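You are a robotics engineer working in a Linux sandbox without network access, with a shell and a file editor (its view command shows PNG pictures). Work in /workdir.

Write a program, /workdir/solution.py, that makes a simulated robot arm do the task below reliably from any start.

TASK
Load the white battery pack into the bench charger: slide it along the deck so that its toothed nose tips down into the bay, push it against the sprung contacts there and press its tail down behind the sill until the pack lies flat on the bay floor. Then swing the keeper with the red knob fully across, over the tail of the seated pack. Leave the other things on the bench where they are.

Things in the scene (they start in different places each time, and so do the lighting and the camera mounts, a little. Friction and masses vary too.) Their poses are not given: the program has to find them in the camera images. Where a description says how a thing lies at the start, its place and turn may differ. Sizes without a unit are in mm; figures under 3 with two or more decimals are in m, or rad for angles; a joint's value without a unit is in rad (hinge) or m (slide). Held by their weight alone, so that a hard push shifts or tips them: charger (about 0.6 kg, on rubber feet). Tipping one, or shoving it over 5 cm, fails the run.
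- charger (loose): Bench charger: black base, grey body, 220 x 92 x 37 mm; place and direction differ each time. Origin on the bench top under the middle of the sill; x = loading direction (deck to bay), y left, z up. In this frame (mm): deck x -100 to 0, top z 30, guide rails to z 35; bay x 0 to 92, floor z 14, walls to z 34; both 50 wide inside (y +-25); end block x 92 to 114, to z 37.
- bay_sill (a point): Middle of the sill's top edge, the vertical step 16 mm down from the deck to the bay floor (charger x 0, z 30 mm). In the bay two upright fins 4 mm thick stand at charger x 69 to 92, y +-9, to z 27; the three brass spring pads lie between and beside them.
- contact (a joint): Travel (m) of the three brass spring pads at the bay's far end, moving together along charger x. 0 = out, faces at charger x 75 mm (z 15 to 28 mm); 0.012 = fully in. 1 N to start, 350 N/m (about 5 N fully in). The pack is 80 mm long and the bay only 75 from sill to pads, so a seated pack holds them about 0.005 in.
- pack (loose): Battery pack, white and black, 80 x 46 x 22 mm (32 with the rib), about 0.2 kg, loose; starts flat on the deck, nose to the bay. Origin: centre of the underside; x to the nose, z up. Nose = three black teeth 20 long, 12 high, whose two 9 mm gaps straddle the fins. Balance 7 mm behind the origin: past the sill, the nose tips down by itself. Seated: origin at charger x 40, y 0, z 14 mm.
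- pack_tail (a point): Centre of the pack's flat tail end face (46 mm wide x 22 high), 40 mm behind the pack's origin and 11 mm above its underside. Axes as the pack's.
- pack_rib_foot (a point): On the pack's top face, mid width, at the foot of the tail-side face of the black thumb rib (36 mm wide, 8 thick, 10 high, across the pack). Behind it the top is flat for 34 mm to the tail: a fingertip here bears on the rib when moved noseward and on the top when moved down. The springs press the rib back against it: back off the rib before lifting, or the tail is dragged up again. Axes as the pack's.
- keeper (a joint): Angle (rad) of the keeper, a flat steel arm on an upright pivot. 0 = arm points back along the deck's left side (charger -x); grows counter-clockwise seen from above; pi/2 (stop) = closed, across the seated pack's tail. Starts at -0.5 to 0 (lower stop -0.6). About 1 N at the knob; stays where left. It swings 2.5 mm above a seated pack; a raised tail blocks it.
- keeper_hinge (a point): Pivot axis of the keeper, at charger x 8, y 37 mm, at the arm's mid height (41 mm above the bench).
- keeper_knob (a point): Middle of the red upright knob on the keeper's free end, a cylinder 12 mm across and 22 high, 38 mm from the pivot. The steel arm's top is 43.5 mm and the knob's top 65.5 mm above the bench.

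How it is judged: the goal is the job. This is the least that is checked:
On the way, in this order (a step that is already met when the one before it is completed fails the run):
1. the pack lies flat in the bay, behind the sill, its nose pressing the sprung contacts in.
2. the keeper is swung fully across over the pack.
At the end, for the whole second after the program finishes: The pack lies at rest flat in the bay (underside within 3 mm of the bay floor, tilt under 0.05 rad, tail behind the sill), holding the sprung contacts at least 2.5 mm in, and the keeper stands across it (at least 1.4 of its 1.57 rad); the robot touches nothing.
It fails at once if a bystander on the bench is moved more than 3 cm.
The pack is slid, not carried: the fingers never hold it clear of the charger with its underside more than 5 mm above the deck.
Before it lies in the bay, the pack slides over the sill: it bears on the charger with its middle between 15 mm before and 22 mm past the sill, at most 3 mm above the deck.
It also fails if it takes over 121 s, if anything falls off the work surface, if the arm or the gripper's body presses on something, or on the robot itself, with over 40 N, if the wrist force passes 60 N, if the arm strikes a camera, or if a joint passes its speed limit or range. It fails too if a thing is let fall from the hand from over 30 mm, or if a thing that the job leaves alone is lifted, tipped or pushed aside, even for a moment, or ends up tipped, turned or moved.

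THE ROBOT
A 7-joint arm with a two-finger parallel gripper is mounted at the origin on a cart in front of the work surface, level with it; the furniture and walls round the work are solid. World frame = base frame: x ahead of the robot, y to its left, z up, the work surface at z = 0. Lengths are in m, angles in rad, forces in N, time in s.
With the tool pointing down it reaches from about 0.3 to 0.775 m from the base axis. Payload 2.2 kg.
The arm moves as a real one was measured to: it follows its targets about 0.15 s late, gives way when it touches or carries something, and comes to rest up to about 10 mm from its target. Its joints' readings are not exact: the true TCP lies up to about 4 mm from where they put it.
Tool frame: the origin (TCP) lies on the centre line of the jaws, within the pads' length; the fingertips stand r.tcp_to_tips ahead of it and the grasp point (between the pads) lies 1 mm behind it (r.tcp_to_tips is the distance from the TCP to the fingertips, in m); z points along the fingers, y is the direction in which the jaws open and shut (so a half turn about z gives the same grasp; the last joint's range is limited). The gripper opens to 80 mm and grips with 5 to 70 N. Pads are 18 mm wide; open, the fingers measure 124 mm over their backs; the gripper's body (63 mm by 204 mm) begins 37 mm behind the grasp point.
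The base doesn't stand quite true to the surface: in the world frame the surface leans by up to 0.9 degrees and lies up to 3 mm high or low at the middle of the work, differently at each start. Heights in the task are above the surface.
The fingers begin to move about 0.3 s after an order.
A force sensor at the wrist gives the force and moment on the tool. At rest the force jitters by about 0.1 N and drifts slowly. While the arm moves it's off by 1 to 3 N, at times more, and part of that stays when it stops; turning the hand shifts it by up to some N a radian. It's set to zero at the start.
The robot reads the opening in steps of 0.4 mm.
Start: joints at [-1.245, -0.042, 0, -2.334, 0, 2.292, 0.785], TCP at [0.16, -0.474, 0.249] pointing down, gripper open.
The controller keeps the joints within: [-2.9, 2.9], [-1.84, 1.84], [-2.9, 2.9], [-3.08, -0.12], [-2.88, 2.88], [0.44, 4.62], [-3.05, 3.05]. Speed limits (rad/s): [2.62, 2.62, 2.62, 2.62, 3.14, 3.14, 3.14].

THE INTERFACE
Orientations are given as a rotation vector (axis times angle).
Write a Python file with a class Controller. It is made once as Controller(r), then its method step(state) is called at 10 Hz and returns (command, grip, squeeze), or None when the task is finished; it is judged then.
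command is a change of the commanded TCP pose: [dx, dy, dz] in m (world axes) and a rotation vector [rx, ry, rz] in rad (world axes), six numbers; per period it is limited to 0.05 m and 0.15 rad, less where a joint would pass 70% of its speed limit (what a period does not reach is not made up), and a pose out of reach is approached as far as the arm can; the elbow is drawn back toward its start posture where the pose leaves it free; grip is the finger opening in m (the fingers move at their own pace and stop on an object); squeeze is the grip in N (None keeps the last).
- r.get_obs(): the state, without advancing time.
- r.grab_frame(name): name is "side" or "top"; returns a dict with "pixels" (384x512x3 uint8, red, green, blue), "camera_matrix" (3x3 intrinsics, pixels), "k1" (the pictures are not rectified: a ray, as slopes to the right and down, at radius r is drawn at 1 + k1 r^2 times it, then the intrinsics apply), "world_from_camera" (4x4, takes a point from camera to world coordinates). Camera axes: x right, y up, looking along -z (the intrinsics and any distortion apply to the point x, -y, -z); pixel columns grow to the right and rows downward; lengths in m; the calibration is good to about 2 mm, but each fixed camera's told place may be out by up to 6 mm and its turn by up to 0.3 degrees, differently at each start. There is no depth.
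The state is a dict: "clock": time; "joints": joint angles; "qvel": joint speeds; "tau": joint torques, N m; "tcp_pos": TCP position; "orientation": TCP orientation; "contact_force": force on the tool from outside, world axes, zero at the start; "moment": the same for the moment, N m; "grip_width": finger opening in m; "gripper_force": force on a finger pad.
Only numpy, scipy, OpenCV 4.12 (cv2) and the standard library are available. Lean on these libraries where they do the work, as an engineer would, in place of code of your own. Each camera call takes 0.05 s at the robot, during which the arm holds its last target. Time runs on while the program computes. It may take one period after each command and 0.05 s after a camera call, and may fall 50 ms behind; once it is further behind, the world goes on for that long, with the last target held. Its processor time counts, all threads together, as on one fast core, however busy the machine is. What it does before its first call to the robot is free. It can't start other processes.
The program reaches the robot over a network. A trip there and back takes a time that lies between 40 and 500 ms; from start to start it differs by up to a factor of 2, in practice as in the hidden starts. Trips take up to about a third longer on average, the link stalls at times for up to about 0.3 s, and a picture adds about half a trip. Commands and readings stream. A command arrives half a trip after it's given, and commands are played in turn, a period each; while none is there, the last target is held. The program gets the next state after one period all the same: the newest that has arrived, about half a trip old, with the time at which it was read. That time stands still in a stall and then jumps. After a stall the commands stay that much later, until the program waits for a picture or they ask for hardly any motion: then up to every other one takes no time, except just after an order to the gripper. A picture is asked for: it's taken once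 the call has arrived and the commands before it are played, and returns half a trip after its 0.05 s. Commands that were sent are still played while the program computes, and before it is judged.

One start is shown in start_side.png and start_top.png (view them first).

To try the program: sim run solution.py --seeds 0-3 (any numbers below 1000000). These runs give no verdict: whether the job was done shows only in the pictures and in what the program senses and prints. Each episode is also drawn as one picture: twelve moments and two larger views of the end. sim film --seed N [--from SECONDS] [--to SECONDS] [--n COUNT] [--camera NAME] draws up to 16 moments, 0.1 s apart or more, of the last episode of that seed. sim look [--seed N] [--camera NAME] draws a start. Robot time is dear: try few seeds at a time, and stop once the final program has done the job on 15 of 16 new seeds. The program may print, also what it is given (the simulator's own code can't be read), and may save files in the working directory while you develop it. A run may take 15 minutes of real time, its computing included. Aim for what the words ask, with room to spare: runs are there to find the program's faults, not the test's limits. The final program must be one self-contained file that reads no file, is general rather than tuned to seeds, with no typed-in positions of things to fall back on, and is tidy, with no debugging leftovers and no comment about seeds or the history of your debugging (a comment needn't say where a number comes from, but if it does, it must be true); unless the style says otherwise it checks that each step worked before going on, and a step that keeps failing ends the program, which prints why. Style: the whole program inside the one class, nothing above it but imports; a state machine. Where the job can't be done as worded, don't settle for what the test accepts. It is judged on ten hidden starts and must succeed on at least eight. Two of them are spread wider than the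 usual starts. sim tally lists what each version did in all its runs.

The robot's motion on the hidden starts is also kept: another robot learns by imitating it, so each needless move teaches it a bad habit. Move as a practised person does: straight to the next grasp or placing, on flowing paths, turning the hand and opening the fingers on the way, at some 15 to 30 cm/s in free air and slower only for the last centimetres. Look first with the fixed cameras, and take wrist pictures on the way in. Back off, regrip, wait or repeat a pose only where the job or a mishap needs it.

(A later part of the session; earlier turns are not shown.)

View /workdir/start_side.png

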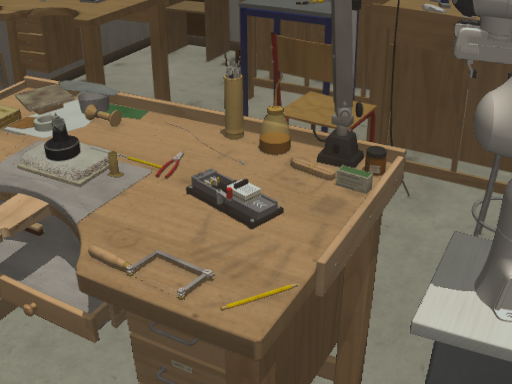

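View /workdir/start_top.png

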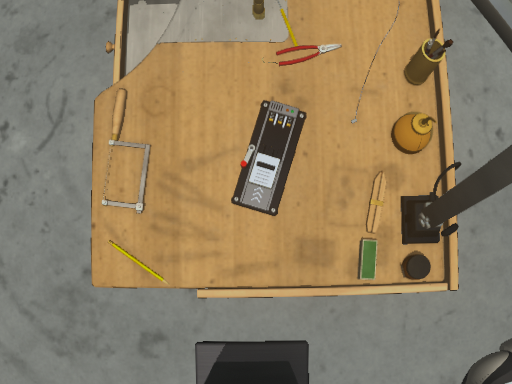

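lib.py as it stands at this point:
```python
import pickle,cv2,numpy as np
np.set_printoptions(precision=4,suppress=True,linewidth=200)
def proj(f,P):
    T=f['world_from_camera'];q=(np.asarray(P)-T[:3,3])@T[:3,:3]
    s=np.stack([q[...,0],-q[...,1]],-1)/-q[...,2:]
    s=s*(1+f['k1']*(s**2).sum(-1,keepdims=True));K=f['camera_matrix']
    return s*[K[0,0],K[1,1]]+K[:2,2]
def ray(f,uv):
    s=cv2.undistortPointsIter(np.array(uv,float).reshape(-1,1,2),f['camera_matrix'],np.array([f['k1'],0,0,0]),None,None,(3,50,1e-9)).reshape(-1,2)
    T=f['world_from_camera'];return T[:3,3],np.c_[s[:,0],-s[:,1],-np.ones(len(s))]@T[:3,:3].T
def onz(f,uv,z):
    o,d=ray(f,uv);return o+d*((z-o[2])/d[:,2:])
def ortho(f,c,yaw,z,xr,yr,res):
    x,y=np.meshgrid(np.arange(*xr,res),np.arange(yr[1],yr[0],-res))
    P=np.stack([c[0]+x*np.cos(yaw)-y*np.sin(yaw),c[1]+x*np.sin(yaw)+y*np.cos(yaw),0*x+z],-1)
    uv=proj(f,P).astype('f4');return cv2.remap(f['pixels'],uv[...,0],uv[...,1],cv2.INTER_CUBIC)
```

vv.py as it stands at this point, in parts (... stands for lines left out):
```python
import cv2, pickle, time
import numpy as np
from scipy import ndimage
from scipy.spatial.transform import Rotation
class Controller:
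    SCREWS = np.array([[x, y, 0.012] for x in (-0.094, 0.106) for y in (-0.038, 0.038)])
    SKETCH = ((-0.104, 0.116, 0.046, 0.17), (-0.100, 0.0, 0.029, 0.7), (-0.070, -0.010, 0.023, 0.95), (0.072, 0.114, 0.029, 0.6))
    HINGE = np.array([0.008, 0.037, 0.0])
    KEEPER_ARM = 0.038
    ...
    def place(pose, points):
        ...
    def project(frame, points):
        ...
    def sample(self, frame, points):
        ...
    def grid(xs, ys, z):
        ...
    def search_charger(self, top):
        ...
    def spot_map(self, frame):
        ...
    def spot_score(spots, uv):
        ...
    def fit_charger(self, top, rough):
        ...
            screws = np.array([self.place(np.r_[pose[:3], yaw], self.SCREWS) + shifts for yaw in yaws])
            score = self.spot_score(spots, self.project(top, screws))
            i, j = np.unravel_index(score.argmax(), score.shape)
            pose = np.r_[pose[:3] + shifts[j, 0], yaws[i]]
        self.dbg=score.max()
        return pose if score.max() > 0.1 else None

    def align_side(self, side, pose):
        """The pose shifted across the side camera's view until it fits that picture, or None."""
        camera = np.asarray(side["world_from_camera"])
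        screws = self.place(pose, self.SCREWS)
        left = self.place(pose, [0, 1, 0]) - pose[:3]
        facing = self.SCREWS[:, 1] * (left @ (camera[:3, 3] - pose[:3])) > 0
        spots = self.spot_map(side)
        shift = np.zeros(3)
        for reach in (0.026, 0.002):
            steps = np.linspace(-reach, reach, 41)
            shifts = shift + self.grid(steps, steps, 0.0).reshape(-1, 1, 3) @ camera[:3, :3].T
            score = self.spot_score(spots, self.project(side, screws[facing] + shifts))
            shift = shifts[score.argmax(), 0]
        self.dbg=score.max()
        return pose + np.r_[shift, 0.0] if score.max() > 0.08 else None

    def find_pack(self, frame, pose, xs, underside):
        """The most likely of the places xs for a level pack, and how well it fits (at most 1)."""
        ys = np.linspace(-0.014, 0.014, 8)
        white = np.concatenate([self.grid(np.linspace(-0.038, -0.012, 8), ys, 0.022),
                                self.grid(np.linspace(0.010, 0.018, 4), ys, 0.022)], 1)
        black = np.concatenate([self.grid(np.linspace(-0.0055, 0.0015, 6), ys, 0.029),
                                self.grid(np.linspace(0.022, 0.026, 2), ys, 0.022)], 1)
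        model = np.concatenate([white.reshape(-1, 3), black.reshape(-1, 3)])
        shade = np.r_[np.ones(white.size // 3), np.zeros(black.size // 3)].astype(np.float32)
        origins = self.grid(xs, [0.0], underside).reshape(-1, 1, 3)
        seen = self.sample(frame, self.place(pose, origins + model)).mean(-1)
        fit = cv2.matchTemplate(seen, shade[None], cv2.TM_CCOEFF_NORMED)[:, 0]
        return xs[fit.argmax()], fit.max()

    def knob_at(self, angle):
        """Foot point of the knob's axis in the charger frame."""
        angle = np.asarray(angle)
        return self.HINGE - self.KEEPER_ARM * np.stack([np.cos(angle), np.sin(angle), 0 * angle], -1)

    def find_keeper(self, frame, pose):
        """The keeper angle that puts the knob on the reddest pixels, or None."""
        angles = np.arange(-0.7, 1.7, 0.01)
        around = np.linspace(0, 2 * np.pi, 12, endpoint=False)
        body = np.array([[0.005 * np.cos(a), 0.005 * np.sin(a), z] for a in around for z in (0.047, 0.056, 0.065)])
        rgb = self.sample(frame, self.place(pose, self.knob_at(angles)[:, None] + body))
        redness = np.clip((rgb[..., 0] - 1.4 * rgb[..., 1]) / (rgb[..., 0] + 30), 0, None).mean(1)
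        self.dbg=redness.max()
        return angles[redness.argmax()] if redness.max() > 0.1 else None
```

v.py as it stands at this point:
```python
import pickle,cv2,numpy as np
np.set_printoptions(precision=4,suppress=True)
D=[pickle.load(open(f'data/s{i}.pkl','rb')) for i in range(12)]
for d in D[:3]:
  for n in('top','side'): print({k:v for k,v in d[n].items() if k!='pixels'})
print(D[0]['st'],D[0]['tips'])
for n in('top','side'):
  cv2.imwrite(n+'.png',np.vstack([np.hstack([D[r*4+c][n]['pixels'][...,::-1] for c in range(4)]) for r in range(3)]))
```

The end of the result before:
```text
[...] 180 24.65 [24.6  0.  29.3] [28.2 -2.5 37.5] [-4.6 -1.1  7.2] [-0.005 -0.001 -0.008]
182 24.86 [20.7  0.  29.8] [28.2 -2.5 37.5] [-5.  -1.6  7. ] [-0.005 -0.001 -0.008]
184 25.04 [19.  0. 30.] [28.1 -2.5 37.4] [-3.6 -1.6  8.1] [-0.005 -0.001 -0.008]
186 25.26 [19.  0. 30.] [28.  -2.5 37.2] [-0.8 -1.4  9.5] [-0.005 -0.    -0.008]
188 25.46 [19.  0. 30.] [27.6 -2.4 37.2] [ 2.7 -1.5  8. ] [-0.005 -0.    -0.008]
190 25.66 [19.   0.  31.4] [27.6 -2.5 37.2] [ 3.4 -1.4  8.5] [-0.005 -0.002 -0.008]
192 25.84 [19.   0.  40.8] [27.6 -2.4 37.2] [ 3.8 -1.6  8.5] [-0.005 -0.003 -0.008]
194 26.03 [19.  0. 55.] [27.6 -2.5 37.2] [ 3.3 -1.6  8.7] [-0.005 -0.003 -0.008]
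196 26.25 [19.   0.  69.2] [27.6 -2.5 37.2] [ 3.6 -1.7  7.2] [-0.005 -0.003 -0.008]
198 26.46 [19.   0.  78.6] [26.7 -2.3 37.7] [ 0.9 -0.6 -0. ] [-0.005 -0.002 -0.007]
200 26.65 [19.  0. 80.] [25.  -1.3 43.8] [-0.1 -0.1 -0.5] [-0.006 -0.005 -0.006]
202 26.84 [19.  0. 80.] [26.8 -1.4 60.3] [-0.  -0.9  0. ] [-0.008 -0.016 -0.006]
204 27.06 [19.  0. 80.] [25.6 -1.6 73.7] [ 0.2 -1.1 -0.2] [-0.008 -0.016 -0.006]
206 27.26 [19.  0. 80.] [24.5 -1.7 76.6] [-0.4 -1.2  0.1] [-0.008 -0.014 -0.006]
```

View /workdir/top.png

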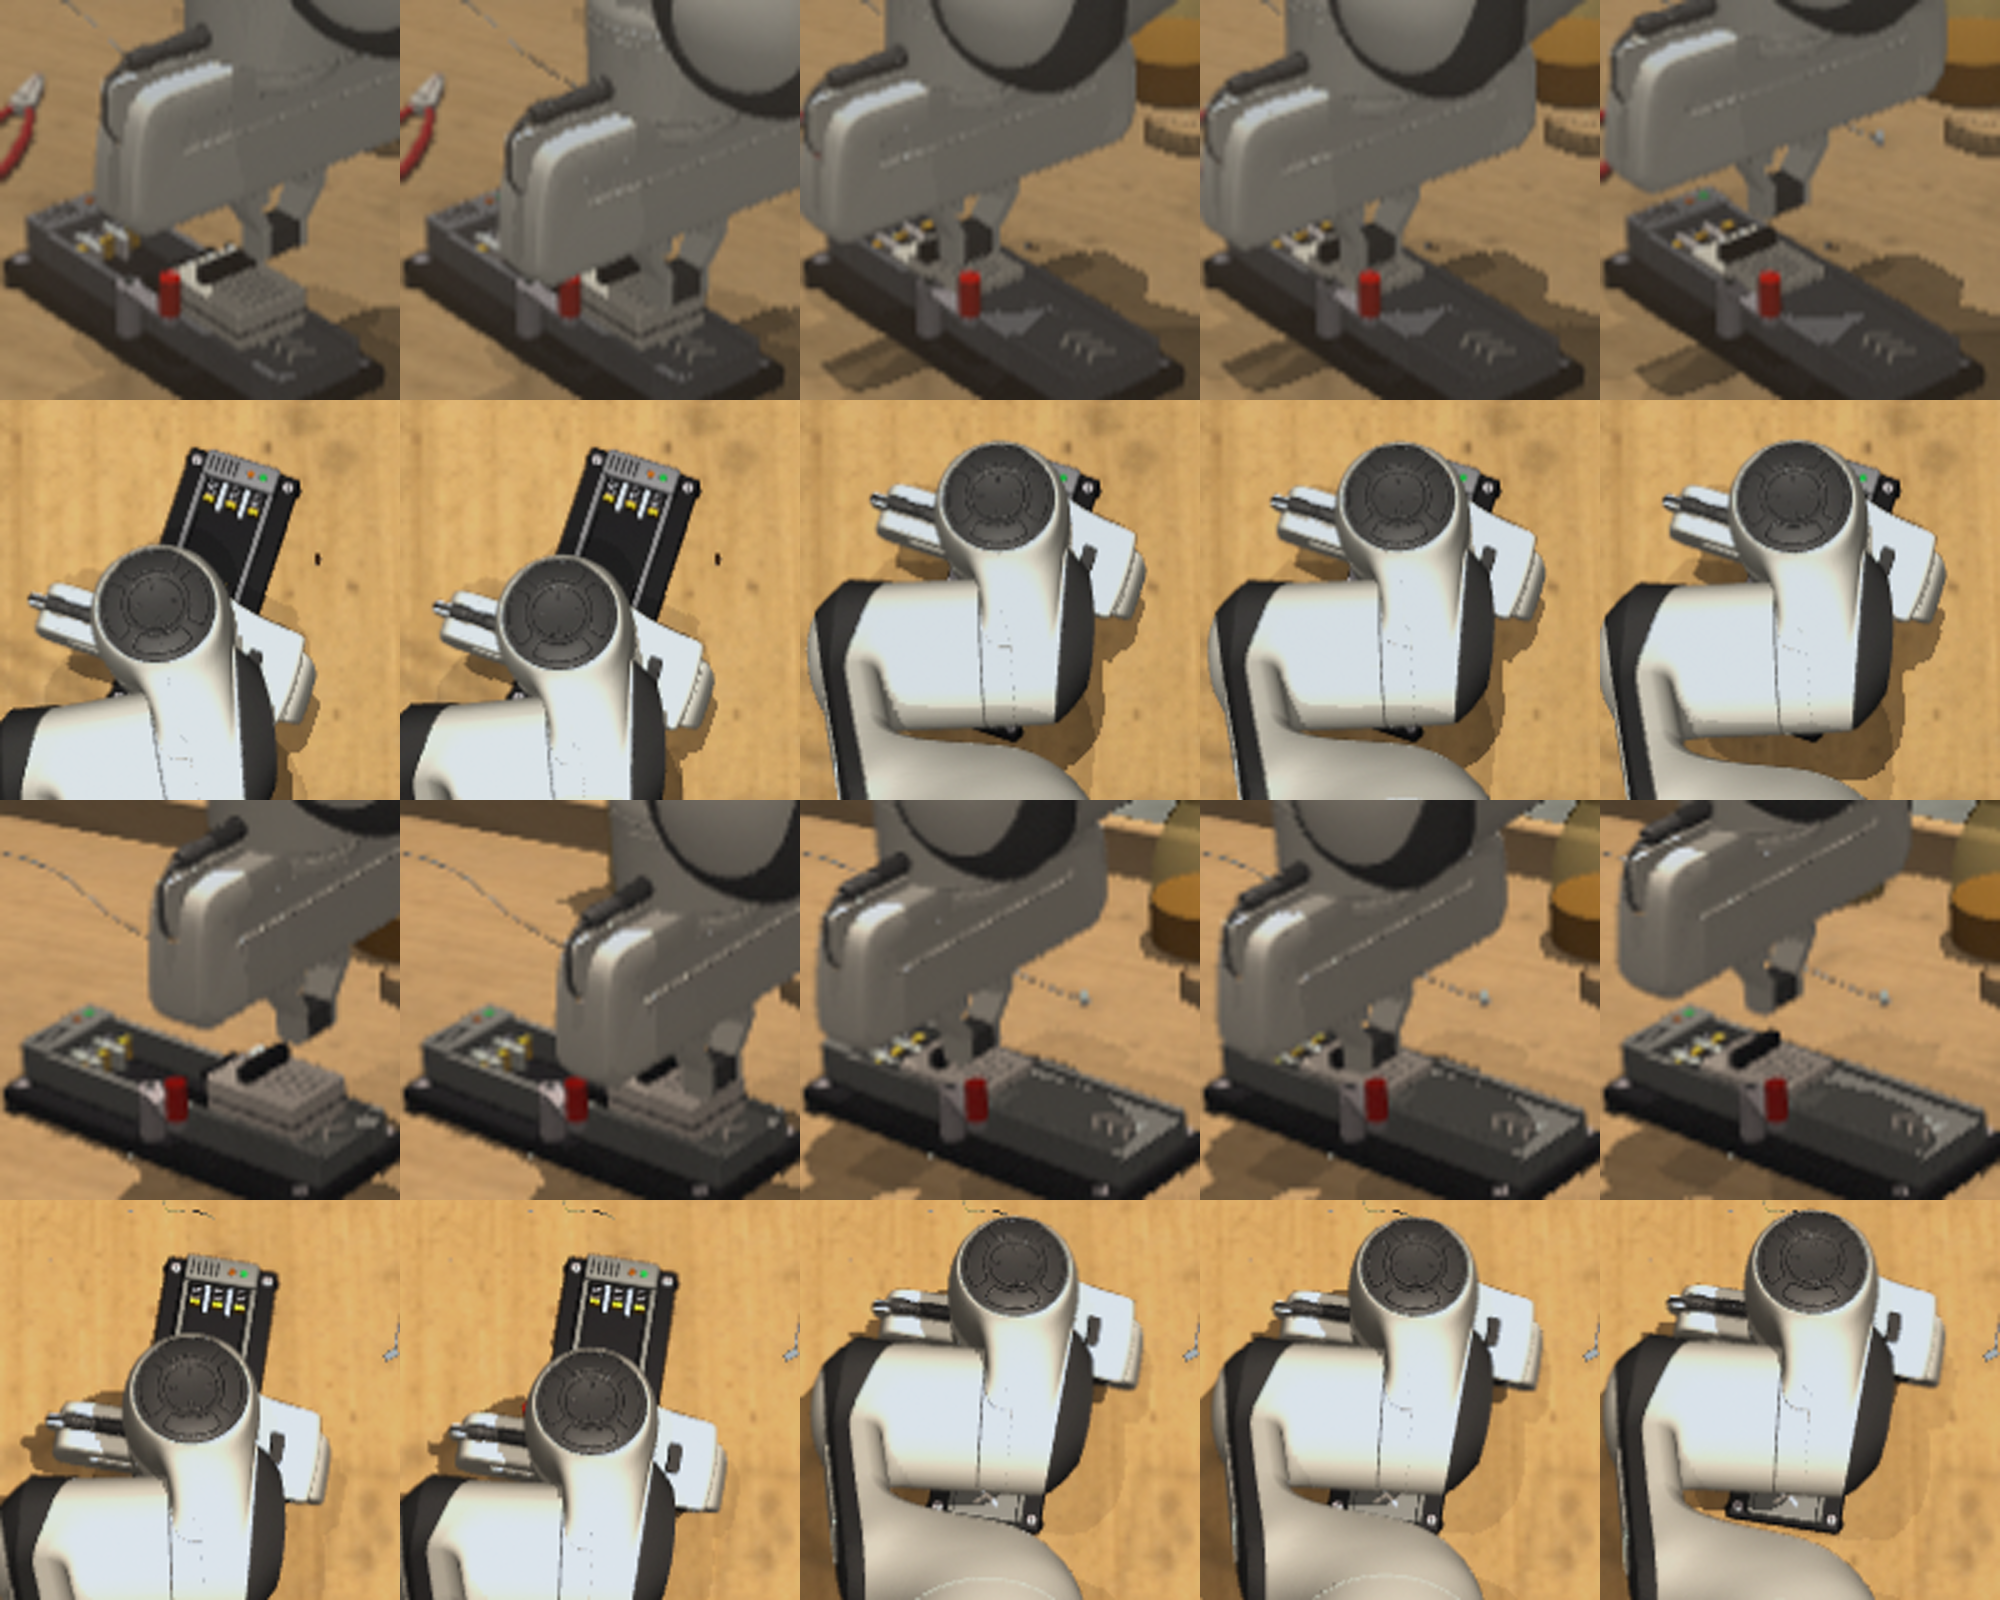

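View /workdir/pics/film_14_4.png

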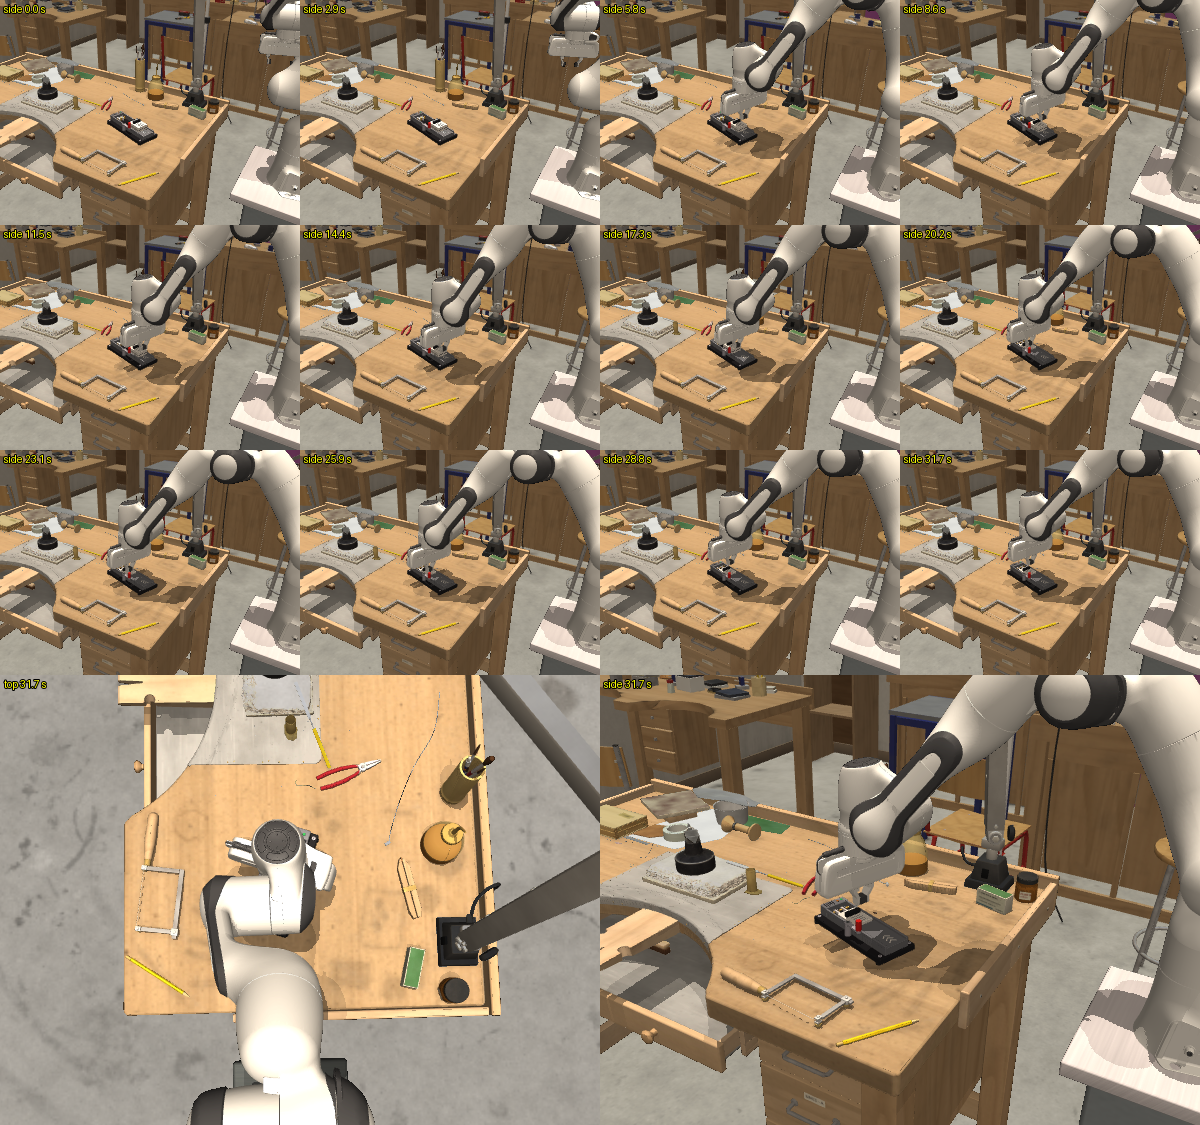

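```bash
cd /workdir; cat > v6.py <<'E'
from lib import *
import glob
from scipy.spatial.transform import Rotation as Ro
DH=[(0,.333,0),(0,0,-1),(0,.316,1),(.0825,0,1),(-.0825,.384,-1),(0,0,1),(.088,0,1)]
def fk(q,tcp):
    R=np.eye(3);p=np.zeros(3);J=[]
    for (a,d,al),t in zip(DH,q):
        p=p+R[:,0]*a;R=R@Ro.from_euler('XZ',[al*np.pi/2,t]).as_matrix();p=p+R[:,2]*d;J.append(np.r_[np.cross(R[:,2],tcp-p),R[:,2]])
    return np.array(J).T,R.T@(tcp-p)
rows=[]
for fn in sorted(glob.glob('data/p_*')):
    log,pics,p,s,px=pickle.load(open(fn,'rb'))
    for i in (47,70,84,110,120,147,len(log)-1):
        st,c,y=log[i];J,o=fk(st['joints'],st['tcp_pos'])
        e=np.r_[c-st['tcp_pos'],(Ro.from_euler('xz',[np.pi,y])*Ro.from_rotvec(st['orientation']).inv()).as_rotvec()]
        print(i,np.linalg.pinv(J)@e*1e3,o,st['joints'])
    for d,i in ((pics[1],47),(pics[-1],-1)):
        st=d['st'];_,c,y=log[i];J,o=fk(st['joints'],st['tcp_pos'])
        e=np.r_[c-st['tcp_pos'],(Ro.from_euler('xz',[np.pi,y])*Ro.from_rotvec(st['orientation']).inv()).as_rotvec()]
        print('rest',np.linalg.pinv(J)@e*1e3,e)
    A=[];B=[]
    for d in pics[1:]:
        st=d['st'];c=st['tcp_pos']-Ro.from_rotvec(st['orientation']).as_matrix()[:,2]*.29
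        a=ortho(d['top'],c,np.arctan2(c[1],c[0]),c[2],(-.06,.06),(-.06,.06),.0003)[:400,:400].copy();cv2.circle(a,(200,200),2,(255,0,0));cv2.circle(a,(200,200),133,(255,0,0));A.append(a)
        uv=proj(d['side'],c+(s-p)[:3]);b=cv2.resize(cv2.getRectSubPix(d['side']['pixels'],(80,80),tuple(uv)),None,fx=5,fy=5,interpolation=cv2.INTER_CUBIC)
        for t in np.arange(0,6.28,.2): cv2.circle(b,tuple(((proj(d['side'],c+(s-p)[:3]+[.036*np.cos(t),.036*np.sin(t),0])-uv)*5+200).astype(int)),1,(255,0,0))
        B.append(b)
    rows+=[np.hstack(A),np.hstack(B)]
cv2.imwrite('top.png',np.vstack(rows)[...,::-1])
E
python3 v6.py
```

View /workdir/top.png

```text
47 [ -3.5633  13.0362   5.5464  10.3031   3.8128  19.2067 -12.4551] [-0.     -0.      0.2112] [-0.2371  0.4192  0.2585 -2.1822 -0.2112  2.562   1.3137]
70 [-2.9032 32.5115  4.0546  9.5599  2.0556 42.1978 -9.3994] [-0.     -0.      0.2112] [-0.0786  0.4392  0.104  -2.1778 -0.1034  2.5932  1.2378]
84 [-3.081  35.8357  4.6719 15.5242  2.2629 39.1704 -9.3596] [-0.     -0.      0.2112] [-0.0378  0.4672  0.064  -2.1777 -0.0742  2.6241  1.2174]
110 [-12.7118  67.1606   4.3911  81.4841   4.93    -9.5135 -22.541 ] [-0.     -0.      0.2112] [-0.0098  0.4923  0.0318 -2.1445 -0.0433  2.6315  1.1889]
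120 [-15.4069  67.8134   8.0748  92.5716   8.8618 -42.6571 -24.8838] [-0.     -0.      0.2112] [-0.0098  0.5303  0.0206 -2.0815 -0.0376  2.6294  1.1727]
147 [-14.1538  18.6347  14.4583  31.1475  12.6927 -28.0056 -21.109 ] [-0.     -0.      0.2112] [-0.0142  0.6634 -0.0002 -1.8725 -0.0272  2.5514  1.1403]
198 [ -7.9727 -14.4605  12.8824 -10.279   14.1294 -18.178  -12.7474] [-0.     -0.      0.2112] [-0.0109  0.5833  0.     -1.9119 -0.0255  2.5092  1.1383]
rest [ -5.6031   5.1518   7.5768   3.969    7.5094  18.9869 -13.3516] [ 0.0048  0.0025  0.0005  0.0107 -0.0175  0.0081]
rest [ -7.9883 -14.3933  12.87    -8.4142  14.1281 -18.2029 -12.7581] [-0.0041  0.0042  0.0041  0.0152  0.0122  0.0039]
47 [ -4.0015  11.4379   6.053    9.8255   4.5713  17.7411 -11.9651] [-0.     -0.      0.2112] [-0.3019  0.4795  0.2067 -2.0715 -0.1805  2.5182  0.9989]
70 [-3.0615 29.4047  4.5445 11.4288  2.3115 36.4217 -9.682 ] [-0.     -0.      0.2112] [-0.1816  0.502   0.0863 -2.0685 -0.0895  2.5486  0.9371]
84 [-3.0089 32.8792  4.8036 17.463   2.147  33.4977 -9.3801] [-0.     -0.      0.2112] [-0.1497  0.5286  0.0542 -2.0685 -0.0642  2.5774  0.9198]
110 [ -3.8458  62.6209   4.6043  81.5594   2.5813 -13.4916 -11.7231] [-0.     -0.      0.2112] [-0.1257  0.5575  0.0301 -2.0358 -0.0396  2.5873  0.9012]
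120 [ -3.7312  64.8572   4.8993  94.1671   2.7456 -45.4771 -11.9142] [-0.     -0.      0.2112] [-0.1234  0.5988  0.0258 -1.965  -0.0352  2.5796  0.8952]
147 [ -3.0115  76.173    5.4181 113.0119   2.7969 -46.5002 -11.7436] [-0.     -0.      0.2112] [-0.1223  0.7272  0.0198 -1.7311 -0.0297  2.4677  0.8838]
207 [ -3.688  -14.6749   6.327  -10.9291   4.8299 -17.5369  -8.5884] [-0.     -0.      0.2112] [-0.1192  0.7003  0.0178 -1.6998 -0.0274  2.4136  0.8802]
rest [ -5.0086   6.8313   6.9556   5.718    6.0561  17.9934 -12.3926] [ 0.0052  0.0017 -0.      0.0079 -0.0178  0.0083]
rest [ -3.6948 -14.6568   6.3232 -10.3473   4.843  -17.5156  -8.5737] [-0.0043  0.0025  0.0041  0.008   0.0125  0.0061]
```

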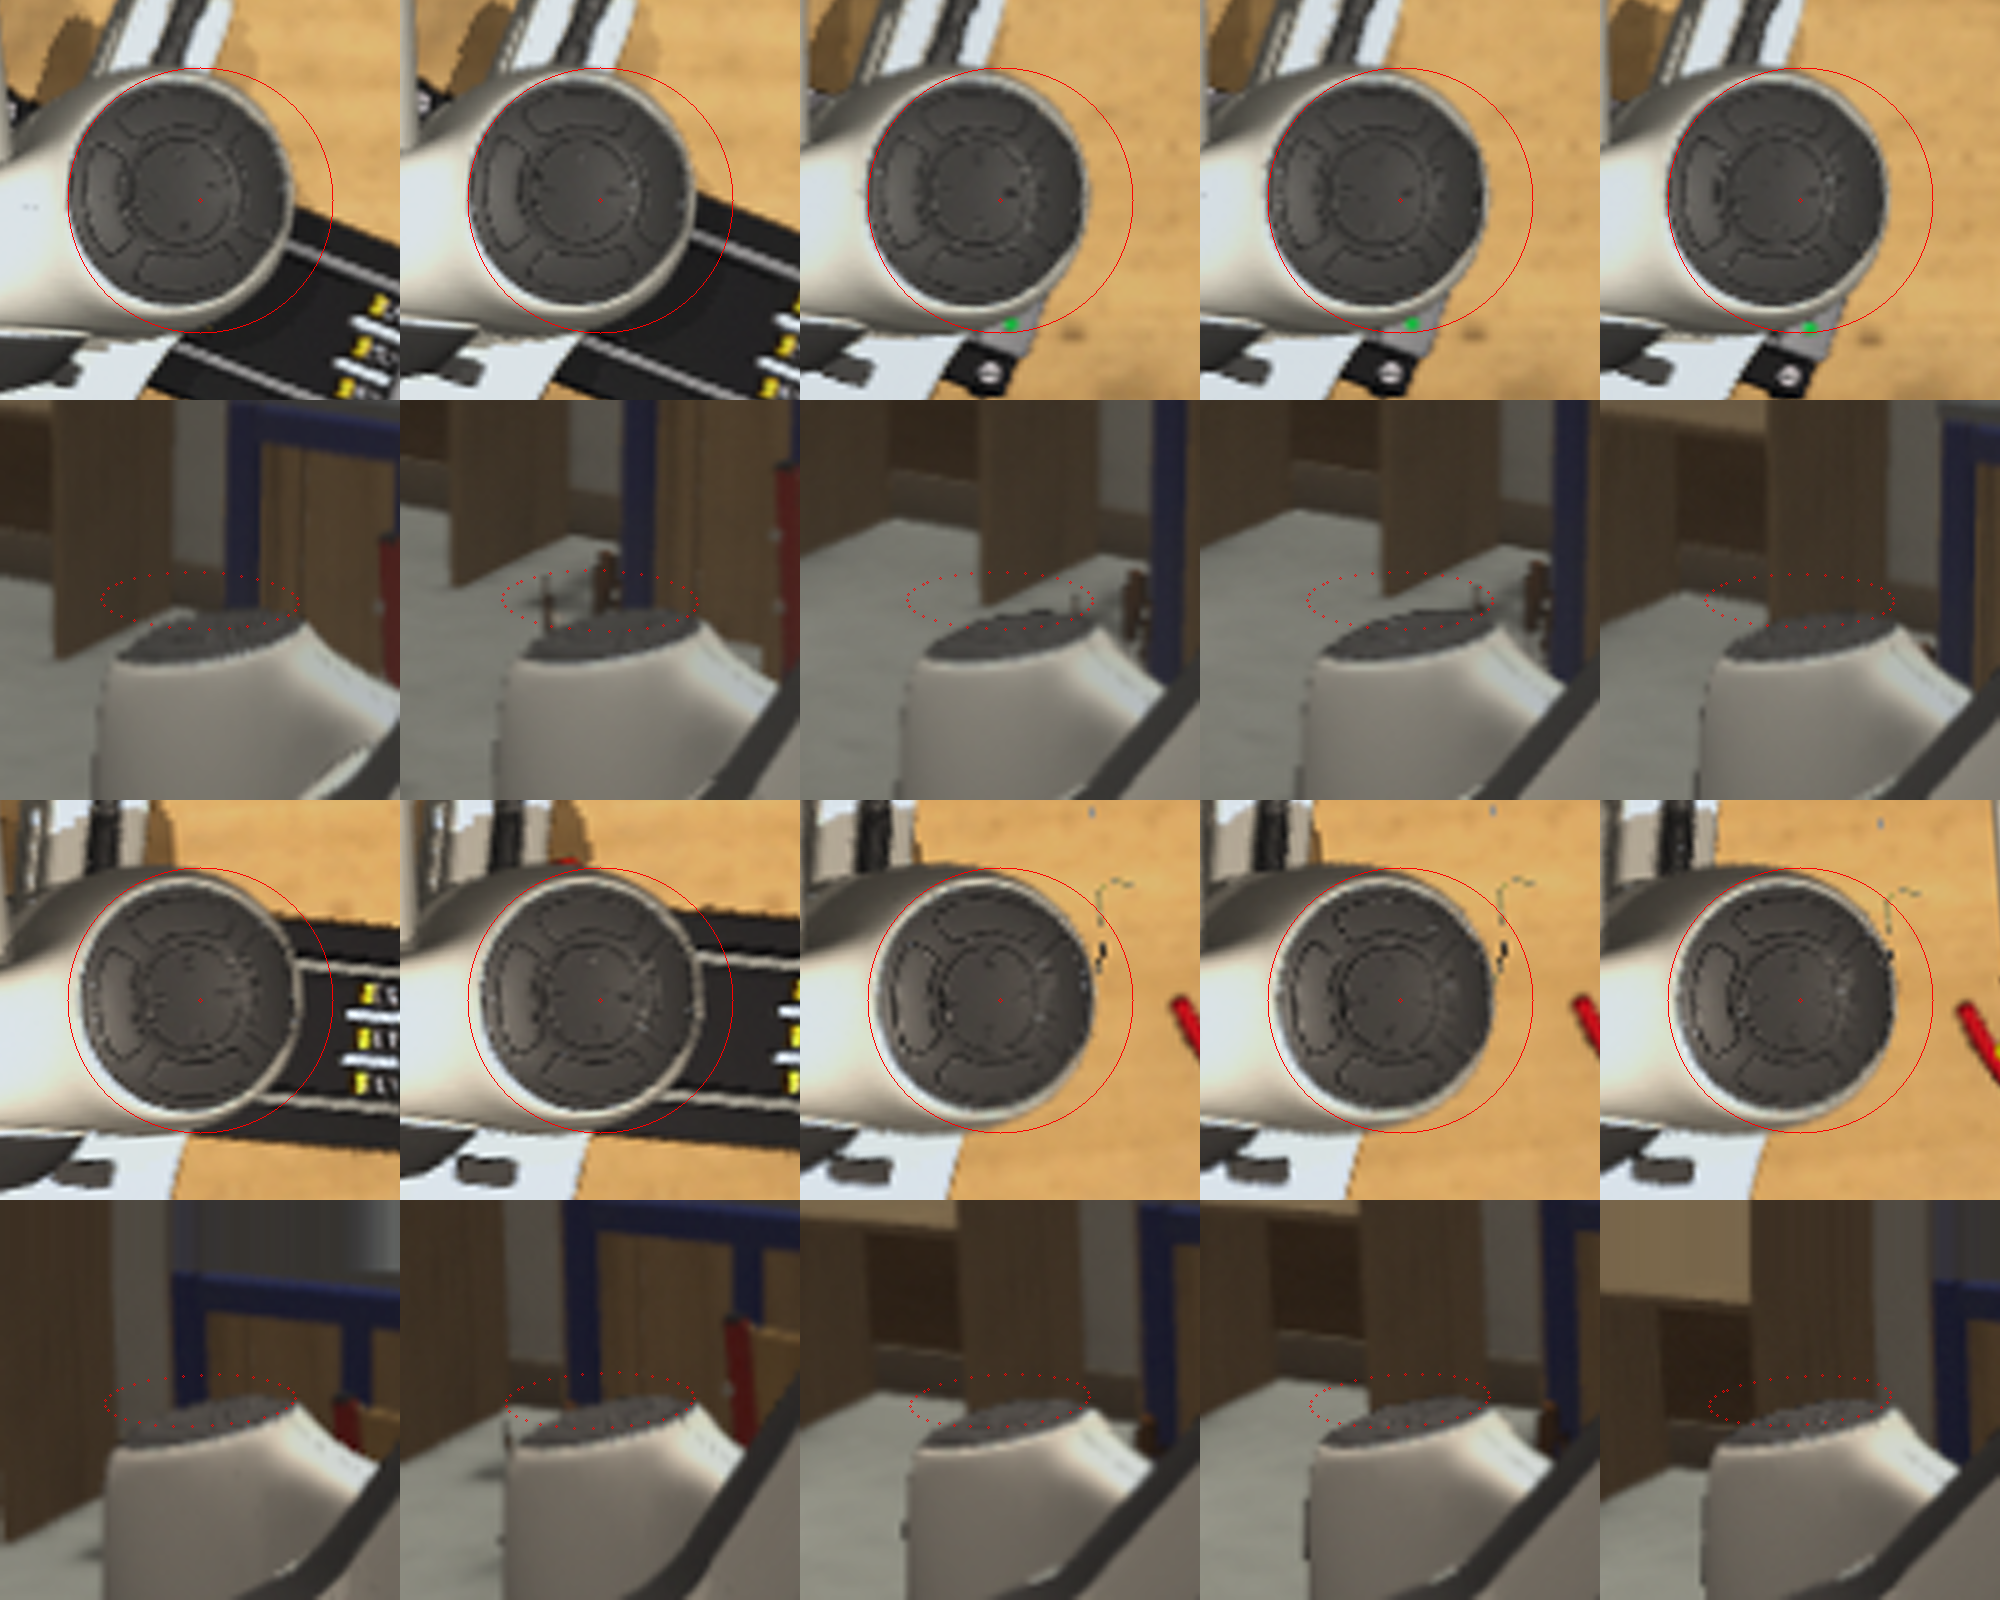

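```bash
cd /workdir; cat > main.txt <<'E'
import cv2
import numpy as np
from scipy import ndimage
from scipy.interpolate import BSpline
from scipy.spatial.transform import Rotation


class Controller:
    """Slides the battery pack into the charger with shut fingers, then pushes the keeper across.

    States: survey > approach > sight > land > seat > swing > check. After a mishap the hand
    withdraws, and a new survey decides where to take the job up again. Each state is a generator
    that yields one fingertip pose (x, y, z, yaw) per period and returns the next state.
    """

    PERIOD = 0.1
    MAX_MISHAPS = 3

    # Charger frame.
    SCREWS = np.array([[x, y, 0.012] for x in (-0.094, 0.106) for y in (-0.038, 0.038)])
    SKETCH = (  # from x, to x, half width, brightness relative to the bench
        (-0.104, 0.116, 0.046, 0.17),  # base
        (-0.100, 0.000, 0.029, 0.70),  # deck
        (-0.070, -0.010, 0.023, 0.95),  # pack
        (0.072, 0.114, 0.029, 0.60),  # contacts and end block
    )
    DECK, FLOOR = 0.030, 0.014
    HINGE = np.array([0.008, 0.037, 0.0])
    KEEPER_ARM = 0.038
    KEEPER_SHUT = 1.48

    # Pack frame.
    PACK_HALF, PACK_TOP, RIB_FOOT = 0.040, 0.022, -0.006

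    # Robot.
    LINKS = (  # modified Denavit-Hartenberg: a, d, twist in quarter turns
        (0, 0.333, 0), (0, 0, -1), (0, 0.316, 1), (0.0825, 0, 1),
        (-0.0825, 0.384, -1), (0, 0, 1), (0.088, 0, 1),
    )
    FRICTION_LAG = np.array([0.004, 0.009, 0.004, 0.008, 0.012, 0.018, 0.010])  # rad per joint
    CAP_HEIGHT, CAP_RADIUS, CAP_SLOPE = 0.282, 0.035, 0.24  # the dark disc on top of the wrist
    PAD_HALF = 0.009
    RIB_GAP = 0.004  # between fingertip and rib on landing
    KNOB_STANDOFF = 0.018  # from tool axis to knob axis when the back of a finger touches the knob
    SWING_HEIGHT = 0.055
    JAM_FORCE = 12.0

    def __init__(self, r):
        self.r = r
        self.obs = None
        self.target = None  # fingertip pose wanted
        self.sent = None  # TCP position and rotation commanded
        self.lead = np.zeros(7)  # how far each joint is led to make up for its friction
        self.trim = np.zeros(3)  # makes up for the remaining error at rest
        self.rest_force = np.zeros(3)
        self.in_top = self.in_side = None  # charger pose according to each camera
        self.charger = None  # charger pose according to the arm
        self.bench = 0.0
        self.pack = None  # x, z, pitch in the charger frame
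        self.keeper = None
        self.mishaps = 0
        self.state = self.survey()

    def step(self, state):
        self.obs = state
        if self.sent is None:
            self.sent = np.array(state["tcp_pos"]), Rotation.from_rotvec(state["orientation"])
            heading = self.sent[1].apply([1, 0, 0])
            self.target = np.r_[self.tip(), np.arctan2(heading[1], heading[0])]
        while self.state is not None:
            try:
                return self.command(next(self.state)), 0.0, 20.0
            except StopIteration as finished:
                self.state = finished.value
        return None

    # ------------------------------------------------------------------ states

    def survey(self):
        """Find charger, pack and keeper with the fixed cameras."""
        top, side = self.r.grab_frame("top"), self.r.grab_frame("side")
        self.in_top = self.fit_charger(top, self.search_charger(top))
        yield self.target
        if self.in_top is None:
            return self.withdraw("the charger is not to be seen")
        self.pack = self.find_pack(top, self.in_top)
        self.keeper = self.find_keeper(top, self.in_top)
        if self.pack is None or self.keeper is None:
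            return self.withdraw("the pack or the keeper is not to be seen on the charger")
        self.in_side = self.align_side(side, self.in_top, 0.026)
        self.charger = (self.in_top + self.in_side) / 2
        self.charger[2] = self.bench
        if self.keeper >= self.KEEPER_SHUT and self.in_bay(self.pack):
            print("Done: the pack is in the bay and the keeper is across it.")
            return None
        return self.approach()

    def approach(self):
        """Swing round the base, clear of the things at the bench's edge, to just above the pack."""
        x, z = self.landing()
        hover = self.over(x - 0.003, 0.0, z + 0.020)
        start = self.target
        outward = start + (hover - start) * [0.3, 0.5, 0.0, 0.4]
        inward = hover + (start - hover) * [0.1, 0.05, 0.5, 0.0]
        yield from self.glide([outward, inward, hover], 0.30)
        yield from self.hold(3)
        return self.sight()

    def sight(self):
        """See the wrist in the top camera, so that the errors of camera and arm cancel."""
        top = self.r.grab_frame("top")
        self.obs = self.r.get_obs()
        error = self.find_wrist(top)
        if error is None:
            return self.withdraw("the wrist is not to be seen in the top camera")
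        self.charger = np.r_[self.in_top[:2] - error[:2], self.bench, self.in_top[3]]
        self.trim = np.clip(self.trim + self.target[:3] - self.tip(), -0.01, 0.01)
        self.target = np.r_[self.tip(), self.target[3]]
        self.rest_force = np.array(self.obs["contact_force"])
        yield self.target
        return self.land()

    def land(self):
        """Set the fingertips on the pack behind the rib; the touch gives the bench's height."""
        x, z = self.landing()
        self.touch = None
        path = [self.over(x, 0.0, z + height) for height in (0.015, 0.008, -0.016)]
        for pose in self.glide(path, [0.04, 0.03, 0.012, 0.006]):
            yield pose
            if self.force()[2] > 1.5:
                break
        else:
            return self.withdraw("the fingertips did not meet the pack")
        high = self.local_tip()[2] - z
        if high > 0.008:
            return self.withdraw("the fingertips met something above the pack")
        if self.pack[2] == 0:
            self.bench += high
            self.charger[2] = self.bench
        return self.seat()

    def seat(self):
        """Slide the pack over the sill with a light touch, into the contacts, and press it down."""
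        on_deck, seated = self.DECK + self.PACK_TOP, self.FLOOR + self.PACK_TOP
        start = self.local_tip()
        stroke = [(0.000, on_deck - 0.002, 0.05), (0.010, on_deck - 0.002, 0.03),
                  (0.024, on_deck - 0.006, 0.025), (0.033, on_deck - 0.009, 0.02)]
        stroke = [(start[0] + 0.002, start[2] - 0.002, 0.05),
                  *(point for point in stroke if point[0] > start[0] + 0.004),
                  (0.033, seated - 0.005, 0.025)]
        path = [self.over(x, 0.0, z) for x, z, _ in stroke]
        for pose in self.glide(path, [0.05] + [speed for _, _, speed in stroke]):
            yield pose
            if self.jammed():
                return self.withdraw("the pack jammed on its way into the bay")
        for tick in range(30):
            if self.local_tip()[2] < seated + 0.0025 and self.force()[2] > 1.5:
                return self.swing()
            if self.jammed():
                break
            extra = 0.0005 * max(tick - 8, 0)
            yield self.over(0.033 + extra, 0.0, seated - 0.005 - extra / 3)
        return self.withdraw("the pack's tail did not go down behind the sill")

    def swing(self):
        """Back off the rib, loop round behind the knob and push it along its arc to the stop."""
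        seated = self.FLOOR + self.PACK_TOP
        clear = min(self.local_tip()[0], 0.025) - 0.007
        release = [self.over(clear + 0.005, 0.0, seated - 0.001), self.over(clear, 0.0, seated + 0.001),
                   self.over(clear - 0.002, 0.0, self.SWING_HEIGHT + 0.004)]
        loop = [self.behind_knob(self.keeper, -0.005, 0.0), self.behind_knob(self.keeper, 0.016, 0.3),
                self.behind_knob(self.keeper, 0.014)]
        arc = [self.behind_knob(angle) for angle in np.linspace(self.keeper, np.pi / 2, 10)]
        path = release + loop + arc + [self.behind_knob(np.pi / 2, -0.005)]
        speeds = [0.04, 0.04, 0.05, 0.15, 0.15, 0.15, 0.08] + [0.07] * 8 + [0.05, 0.03, 0.02]
        for pose in self.glide(path, speeds):
            yield pose
            if self.jammed():
                return self.withdraw("the keeper is blocked")
        for _ in range(8):
            if self.local_tip()[0] > self.HINGE[0] - self.KNOB_STANDOFF - 0.003:
                break
            yield self.target
        return self.check()

    def check(self):
        """Lift clear of the knob and see in the side camera that the job is done."""
        away = self.behind_knob(np.pi / 2, 0.010)
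        yield from self.glide([away, self.behind_knob(np.pi / 2, 0.020) + [0, 0, 0.06, 0]], 0.2)
        side = self.r.grab_frame("side")
        pose = self.align_side(side, self.in_side, 0.006)
        keeper = self.find_keeper(side, pose)
        if keeper is None or keeper < self.KEEPER_SHUT:
            return self.withdraw("the keeper is not seen fully across")
        if not self.in_bay(self.find_pack(side, pose)):
            return self.withdraw("the pack is not seen in the bay")
        print("Done: the pack is in the bay and the keeper is across it.")
        return None

    def withdraw(self, why):
        """After a mishap, back off and uncover the charger for a new survey, or give up."""
        self.mishaps += 1
        if self.charger is not None and self.target[2] < 0.15:
            x, y, z = self.local_tip()
            path = [np.r_[self.place(self.charger, point), self.target[3]]
                    for point in ([x - 0.008, y, z], [x - 0.012, y, z + 0.004], [x - 0.012, y, 0.15])]
            aside = np.r_[self.charger[:2] + [-0.08, -0.19], 0.18, self.over(0, 0, 0)[3]]
            yield from self.glide(path + [aside], 0.25)
            yield from self.hold(2)
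        if self.mishaps > self.MAX_MISHAPS:
            print(f"Giving up: {why}.")
            return None
        print(f"Looking again: {why}.")
        return self.survey()

    # ------------------------------------------------------------------ geometry and sensing

    def tip(self):
        turn = Rotation.from_rotvec(self.obs["orientation"])
        return self.obs["tcp_pos"] + turn.apply([0, 0, self.r.tcp_to_tips])

    def local_tip(self):
        """Fingertip position in the charger frame."""
        return Rotation.from_euler("z", -self.charger[3]).apply(self.tip() - self.charger[:3])

    def force(self):
        """Contact force along the charger's axes."""
        return Rotation.from_euler("z", -self.charger[3]).apply(self.obs["contact_force"] - self.rest_force)

    def jammed(self):
        force = self.force()
        return np.hypot(*force[:2]) > self.JAM_FORCE or force[2] > 2 * self.JAM_FORCE

    def in_bay(self, pack):
        return pack is not None and pack[0] > 0.036 and pack[1] < self.FLOOR + 0.004

    def over(self, x, y, z, turn=0.0):
        """Fingertip pose for a point of the charger frame; unturned, the jaws lie across the deck."""
        yaw = (self.charger[3] + np.pi / 2) % np.pi - np.pi / 2
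        return np.r_[self.place(self.charger, [x, y, z]), yaw + turn]

    def landing(self):
        """Charger x and z of the fingertips when their rear edge rests on the pack behind the rib."""
        x, z, pitch = self.pack
        edge = [self.RIB_FOOT - self.RIB_GAP - 2 * self.PAD_HALF, 0, self.PACK_TOP]
        edge = Rotation.from_euler("y", pitch).apply(edge)
        return x + edge[0] + self.PAD_HALF, z + edge[2]

    def behind_knob(self, angle, gap=0.0, share=1.0):
        """Fingertip pose a gap behind the keeper's knob, or a share of the way out from its pivot."""
        ahead = np.array([np.sin(angle), -np.cos(angle), 0.0])
        point = self.HINGE + share * (self.knob_at(angle) - self.HINGE) - (self.KNOB_STANDOFF + gap) * ahead
        return self.over(point[0], point[1], self.SWING_HEIGHT, np.interp(angle, [-0.6, np.pi / 2], [-0.35, 1.4]))

    def jacobian(self):
        turn, origin, columns = np.eye(3), np.zeros(3), []
        for (a, d, twist), angle in zip(self.LINKS, self.obs["joints"]):
            origin = origin + a * turn[:, 0]
            turn = turn @ Rotation.from_euler("XZ", [twist * np.pi / 2, angle]).as_matrix()
            origin = origin + d * turn[:, 2]
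            columns.append(np.r_[np.cross(turn[:, 2], self.obs["tcp_pos"] - origin), turn[:, 2]])
        return np.array(columns).T

    # ------------------------------------------------------------------ motion

    def hold(self, periods):
        return [self.target] * periods

    def glide(self, corners, speeds):
        """Poses, a period apart, on a smooth curve from the present target that rounds the corners.

        speeds is one speed limit, or one for the start and one for each corner.
        """
        acceleration, turn_rate = 0.4, 1.2
        corners = np.vstack([self.target, corners])
        corners = np.c_[corners, np.broadcast_to(speeds, len(corners))]
        knots = np.r_[0, 0, np.linspace(0, 1, len(corners) - 1), 1, 1]
        curve = BSpline(knots, corners, 2)(np.linspace(0, 1, 500))
        chords = np.diff(curve, axis=0)
        lengths = np.linalg.norm(chords[:, :3], axis=1) + 1e-9
        bend = np.linalg.norm(np.diff(chords[:, :3] / lengths[:, None], axis=0), axis=1) / lengths[1:]
        speed = np.min([curve[1:-1, 4], np.sqrt(acceleration / (bend + 1e-9)),
                        turn_rate * lengths[1:] / (abs(chords[1:, 3]) + 1e-9)], axis=0)
        speed = np.r_[0, speed, 0]
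        along = np.r_[0, np.cumsum(lengths)]
        speed = np.sqrt(np.min(speed ** 2 + 2 * acceleration * abs(along - along[:, None]), axis=1))
        times = np.r_[0, np.cumsum(2 * lengths / (speed[1:] + speed[:-1]))]
        ticks = np.linspace(0, times[-1], int(np.ceil(times[-1] / self.PERIOD)) + 1)[1:]
        return np.column_stack([np.interp(ticks, times, column) for column in curve[:, :4].T])

    def command(self, target):
        """The change of TCP pose that brings the fingertips to target, leading each joint's friction."""
        jacobian = self.jacobian()
        move = target - self.target
        joint_move = np.linalg.pinv(jacobian) @ np.r_[move[:3], 0, 0, move[3]]
        self.lead = np.clip(self.lead + 2 * joint_move, -self.FRICTION_LAG, self.FRICTION_LAG)
        lead = jacobian @ self.lead
        position = target[:3] + [0, 0, self.r.tcp_to_tips] + self.trim + lead[:3]
        turn = Rotation.from_rotvec(lead[3:]) * Rotation.from_euler("xz", [np.pi, target[3]])
        change = np.r_[position - self.sent[0], (turn * self.sent[1].inv()).as_rotvec()]
        self.target, self.sent = target, (position, turn)
        return change

E
python3 - <<'E'
import re
v=open('vis.txt').read()
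v=re.sub(r'        self.dbg=.*\n','',v)
v=v.replace('def align_side(self, side, pose):','def align_side(self, side, pose, doubt):').replace('fits that picture, or None."""','fits that picture."""').replace('for reach in (0.026, 0.002)','for reach in (doubt, 0.002)').replace('> 0.08 else None','> 0.08 else pose')
a=v.index('    def find_pack');b=v.index('    def knob_at')
v=v[:a]+'''    def pack_poses(self):
        """The ways (x, z, pitch) the pack can rest: on the deck, across the sill, or behind it."""
        poses = [(x, self.DECK, 0.0) for x in np.arange(-0.075, 0.007, 0.0005)]
        drop = self.DECK - self.FLOOR
        for past_sill in np.arange(0.047, 2 * self.PACK_HALF, 0.001):
            pitch, middle = np.arcsin(drop / past_sill), past_sill - self.PACK_HALF
            poses.append((middle * np.cos(pitch), self.DECK - middle * np.sin(pitch), pitch))
        for pitch in (0.0, 0.06, 0.12, 0.18):
            poses.append((self.PACK_HALF * np.cos(pitch), self.FLOOR + self.PACK_HALF * np.sin(pitch), pitch))
        return np.array(poses)

    def find_pack(self, frame, pose):
        """The resting pose at which the pack's white top and black rib fit the picture best, or None."""
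        ys = np.linspace(-0.014, 0.014, 8)
        white = np.concatenate([self.grid(np.linspace(-0.038, -0.012, 8), ys, 0.022),
                                self.grid(np.linspace(0.010, 0.018, 4), ys, 0.022)], 1).reshape(-1, 3)
        black = np.concatenate([self.grid(np.linspace(-0.0055, 0.0015, 6), ys, 0.029),
                                self.grid(np.linspace(0.022, 0.026, 2), ys, 0.022)], 1).reshape(-1, 3)
        model = np.concatenate([white, black])
        shade = np.r_[np.ones(len(white)), np.zeros(len(black))].astype(np.float32)
        poses = self.pack_poses()
        points = [Rotation.from_euler("y", pitch).apply(model) + [x, 0, z] for x, z, pitch in poses]
        seen = self.sample(frame, self.place(pose, points)).mean(-1)
        fit = cv2.matchTemplate(seen, shade[None], cv2.TM_CCOEFF_NORMED)[:, 0]
        return poses[fit.argmax()] if fit.max() > 0.5 else None

'''+v[b:]+'''
    def find_wrist(self, top):
        """Where the wrist's cap is seen less where the joints put it, or None."""
        up = Rotation.from_rotvec(self.obs["orientation"]).apply([0, 0, -1])
        across = self.jacobian()[3:, 5]
        outward = np.cross(up, across) * np.cos(self.CAP_SLOPE) - up * np.sin(self.CAP_SLOPE)
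        angles = np.linspace(0, 2 * np.pi, 60, endpoint=False)[:, None]
        ring = np.cos(angles) * outward + np.sin(angles) * across
        centre = self.obs["tcp_pos"] + self.CAP_HEIGHT * up
        shift = np.zeros(3)
        for reach in (0.024, 0.003):
            steps = np.linspace(-reach, reach, 33)
            shifts = shift + self.grid(steps, steps, 0.0).reshape(-1, 1, 3)
            cap, rim = (np.log(self.sample(top, centre + shifts + radius * ring)[..., 1] + 20)
                        for radius in (self.CAP_RADIUS - 0.0012, self.CAP_RADIUS + 0.0012))
            score = (rim - cap).mean(1)
            shift = shifts[score.argmax(), 0]
        return shift if score.max() > 0.2 else None
'''
open('solution.py','w').write(open('main.txt').read().replace('        self.touch = None\n','')+v)
E
cat > mk.py <<'E'
import re,sys
s=open('solution.py').read().replace('class Controller','class Base')
s=s.replace('        return poses[fit.argmax()]','        print("pack",poses[fit.argmax()].round(4),fit.max(),fit[-4:].round(2))\n        return poses[fit.argmax()]')
s=s.replace('        return shift if','        print("wrist",shift.round(4),score.max())\n        return shift if')
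s=s.replace('        return angles[red','        print("keeper",angles[redness.argmax()].round(2),redness.max())\n        return angles[red')
s=s.replace('        return pose + np.r_[shift','        print("side",shift.round(4),score.max())\n        return pose + np.r_[shift')
s+='''
import pickle
class R:
    def __init__(s,r): s.r=r;s.tcp_to_tips=r.tcp_to_tips;s.get_obs=r.get_obs;s.pics=[]
    def grab_frame(s,n):
        f=s.r.grab_frame(n);s.pics.append((n,f,s.r.get_obs()));return f
class Controller(Base):
    def __init__(s,r): super().__init__(R(r));s.log=[]
    def step(s,st):
        o=super().step(st)
        s.log.append((s.state.__name__ if s.state else 'end',st,s.target.copy(),None if s.charger is None else s.charger.copy(),s.rest_force,s.sent[0]))
        if o is None:
            k='data/r_%.4f.pkl'%s.r.pics[0][1]['world_from_camera'][0][3];print(k,'trim',s.trim.round(4),'bench',round(s.bench,4),s.charger.round(3))
            pickle.dump((s.log,s.r.pics,s.in_top,s.in_side),open(k,'wb'))
        return o
'''
if len(sys.argv)>1: s+=open(sys.argv[1]).read()
open('dev.py','w').write(s)
E
cat > lg.py <<'E'
from lib import *
import sys
from scipy.spatial.transform import Rotation as Ro
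for fn in sys.argv[2:]:
    log,pics,pt,ps=pickle.load(open(fn,'rb'));print(fn)
    for i,(n,st,t,p,f0,c) in enumerate(log):
        if i>26 and i%int(sys.argv[1])==0:
            R=Ro.from_euler('z',p[3]).as_matrix();o=Ro.from_rotvec(st['orientation'])
            print(i,n,'%.1f'%st['clock'],((t[:3]-p[:3])@R*1e3).round(1),((st['tcp_pos']-p[:3])@R*1e3-[0,0,8]).round(1),((st['contact_force']-f0)@R).round(1),(o.apply([0,0,1])@R*1e3)[:2].round())
E
python3 mk.py; sim run dev.py --seeds 8-9
```

```text
seed 8: ran (18.86 s, 0.28 s of it while the program computed)
  peaks (forces smoothed over 0.04 s; joint_speed as a share of its limit): {'wrist_N': 11.8, 'joint_speed': 0.39}
  printed:
    pack [-0.02  0.03  0.  ] 0.9867228 [ 0.03 -0.31 -0.26 -0.24]
    keeper -0.45 0.5399336
    side [-0.0017 -0.0053  0.0069] 0.25287396
    wrist [-0.0013 -0.0021  0.    ] 0.5985415
    side [0.0043 0.0017 0.0009] 0.17350888
    keeper 1.58 0.23397633
    pack [0.04  0.014 0.   ] 0.80808586 [ 0.81  0.51  0.12 -0.23]
    Done: the pack is in the bay and the keeper is across it.
    data/r_0.3901.pkl trim [ 0.0057 -0.0022  0.0033] bench 0.0018 [ 0.509 -0.028  0.002  0.229]
seed 9: ran (21.48 s, 0.29 s of it while the program computed)
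  peaks (forces smoothed over 0.04 s; joint_speed as a share of its limit): {'wrist_N': 21.16, 'joint_speed': 0.37}
  printed:
    pack [-0.024  0.03   0.   ] 0.99154335 [-0.05 -0.16 -0.19 -0.21]
    keeper -0.5 0.5086787
    side [-0.0046  0.0049 -0.0114] 0.20226964
    wrist [0.006  0.0021 0.    ] 0.5383664
    side [0.0018 0.0001 0.0014] 0.18220274
    keeper 1.53 0.16798154
    pack [0.04  0.014 0.   ] 0.55260116 [ 0.55 -0.01 -0.46 -0.54]
    Done: the pack is in the bay and the keeper is across it.
    data/r_0.3956.pkl trim [-0.0016  0.0024  0.0004] bench 0.0005 [0.702 0.06  0.    0.219]
seed 8 drawn, picture: /workdir/pics/film_16_8.png
seed 9 drawn, picture: /workdir/pics/film_16_9.png
2 run
```

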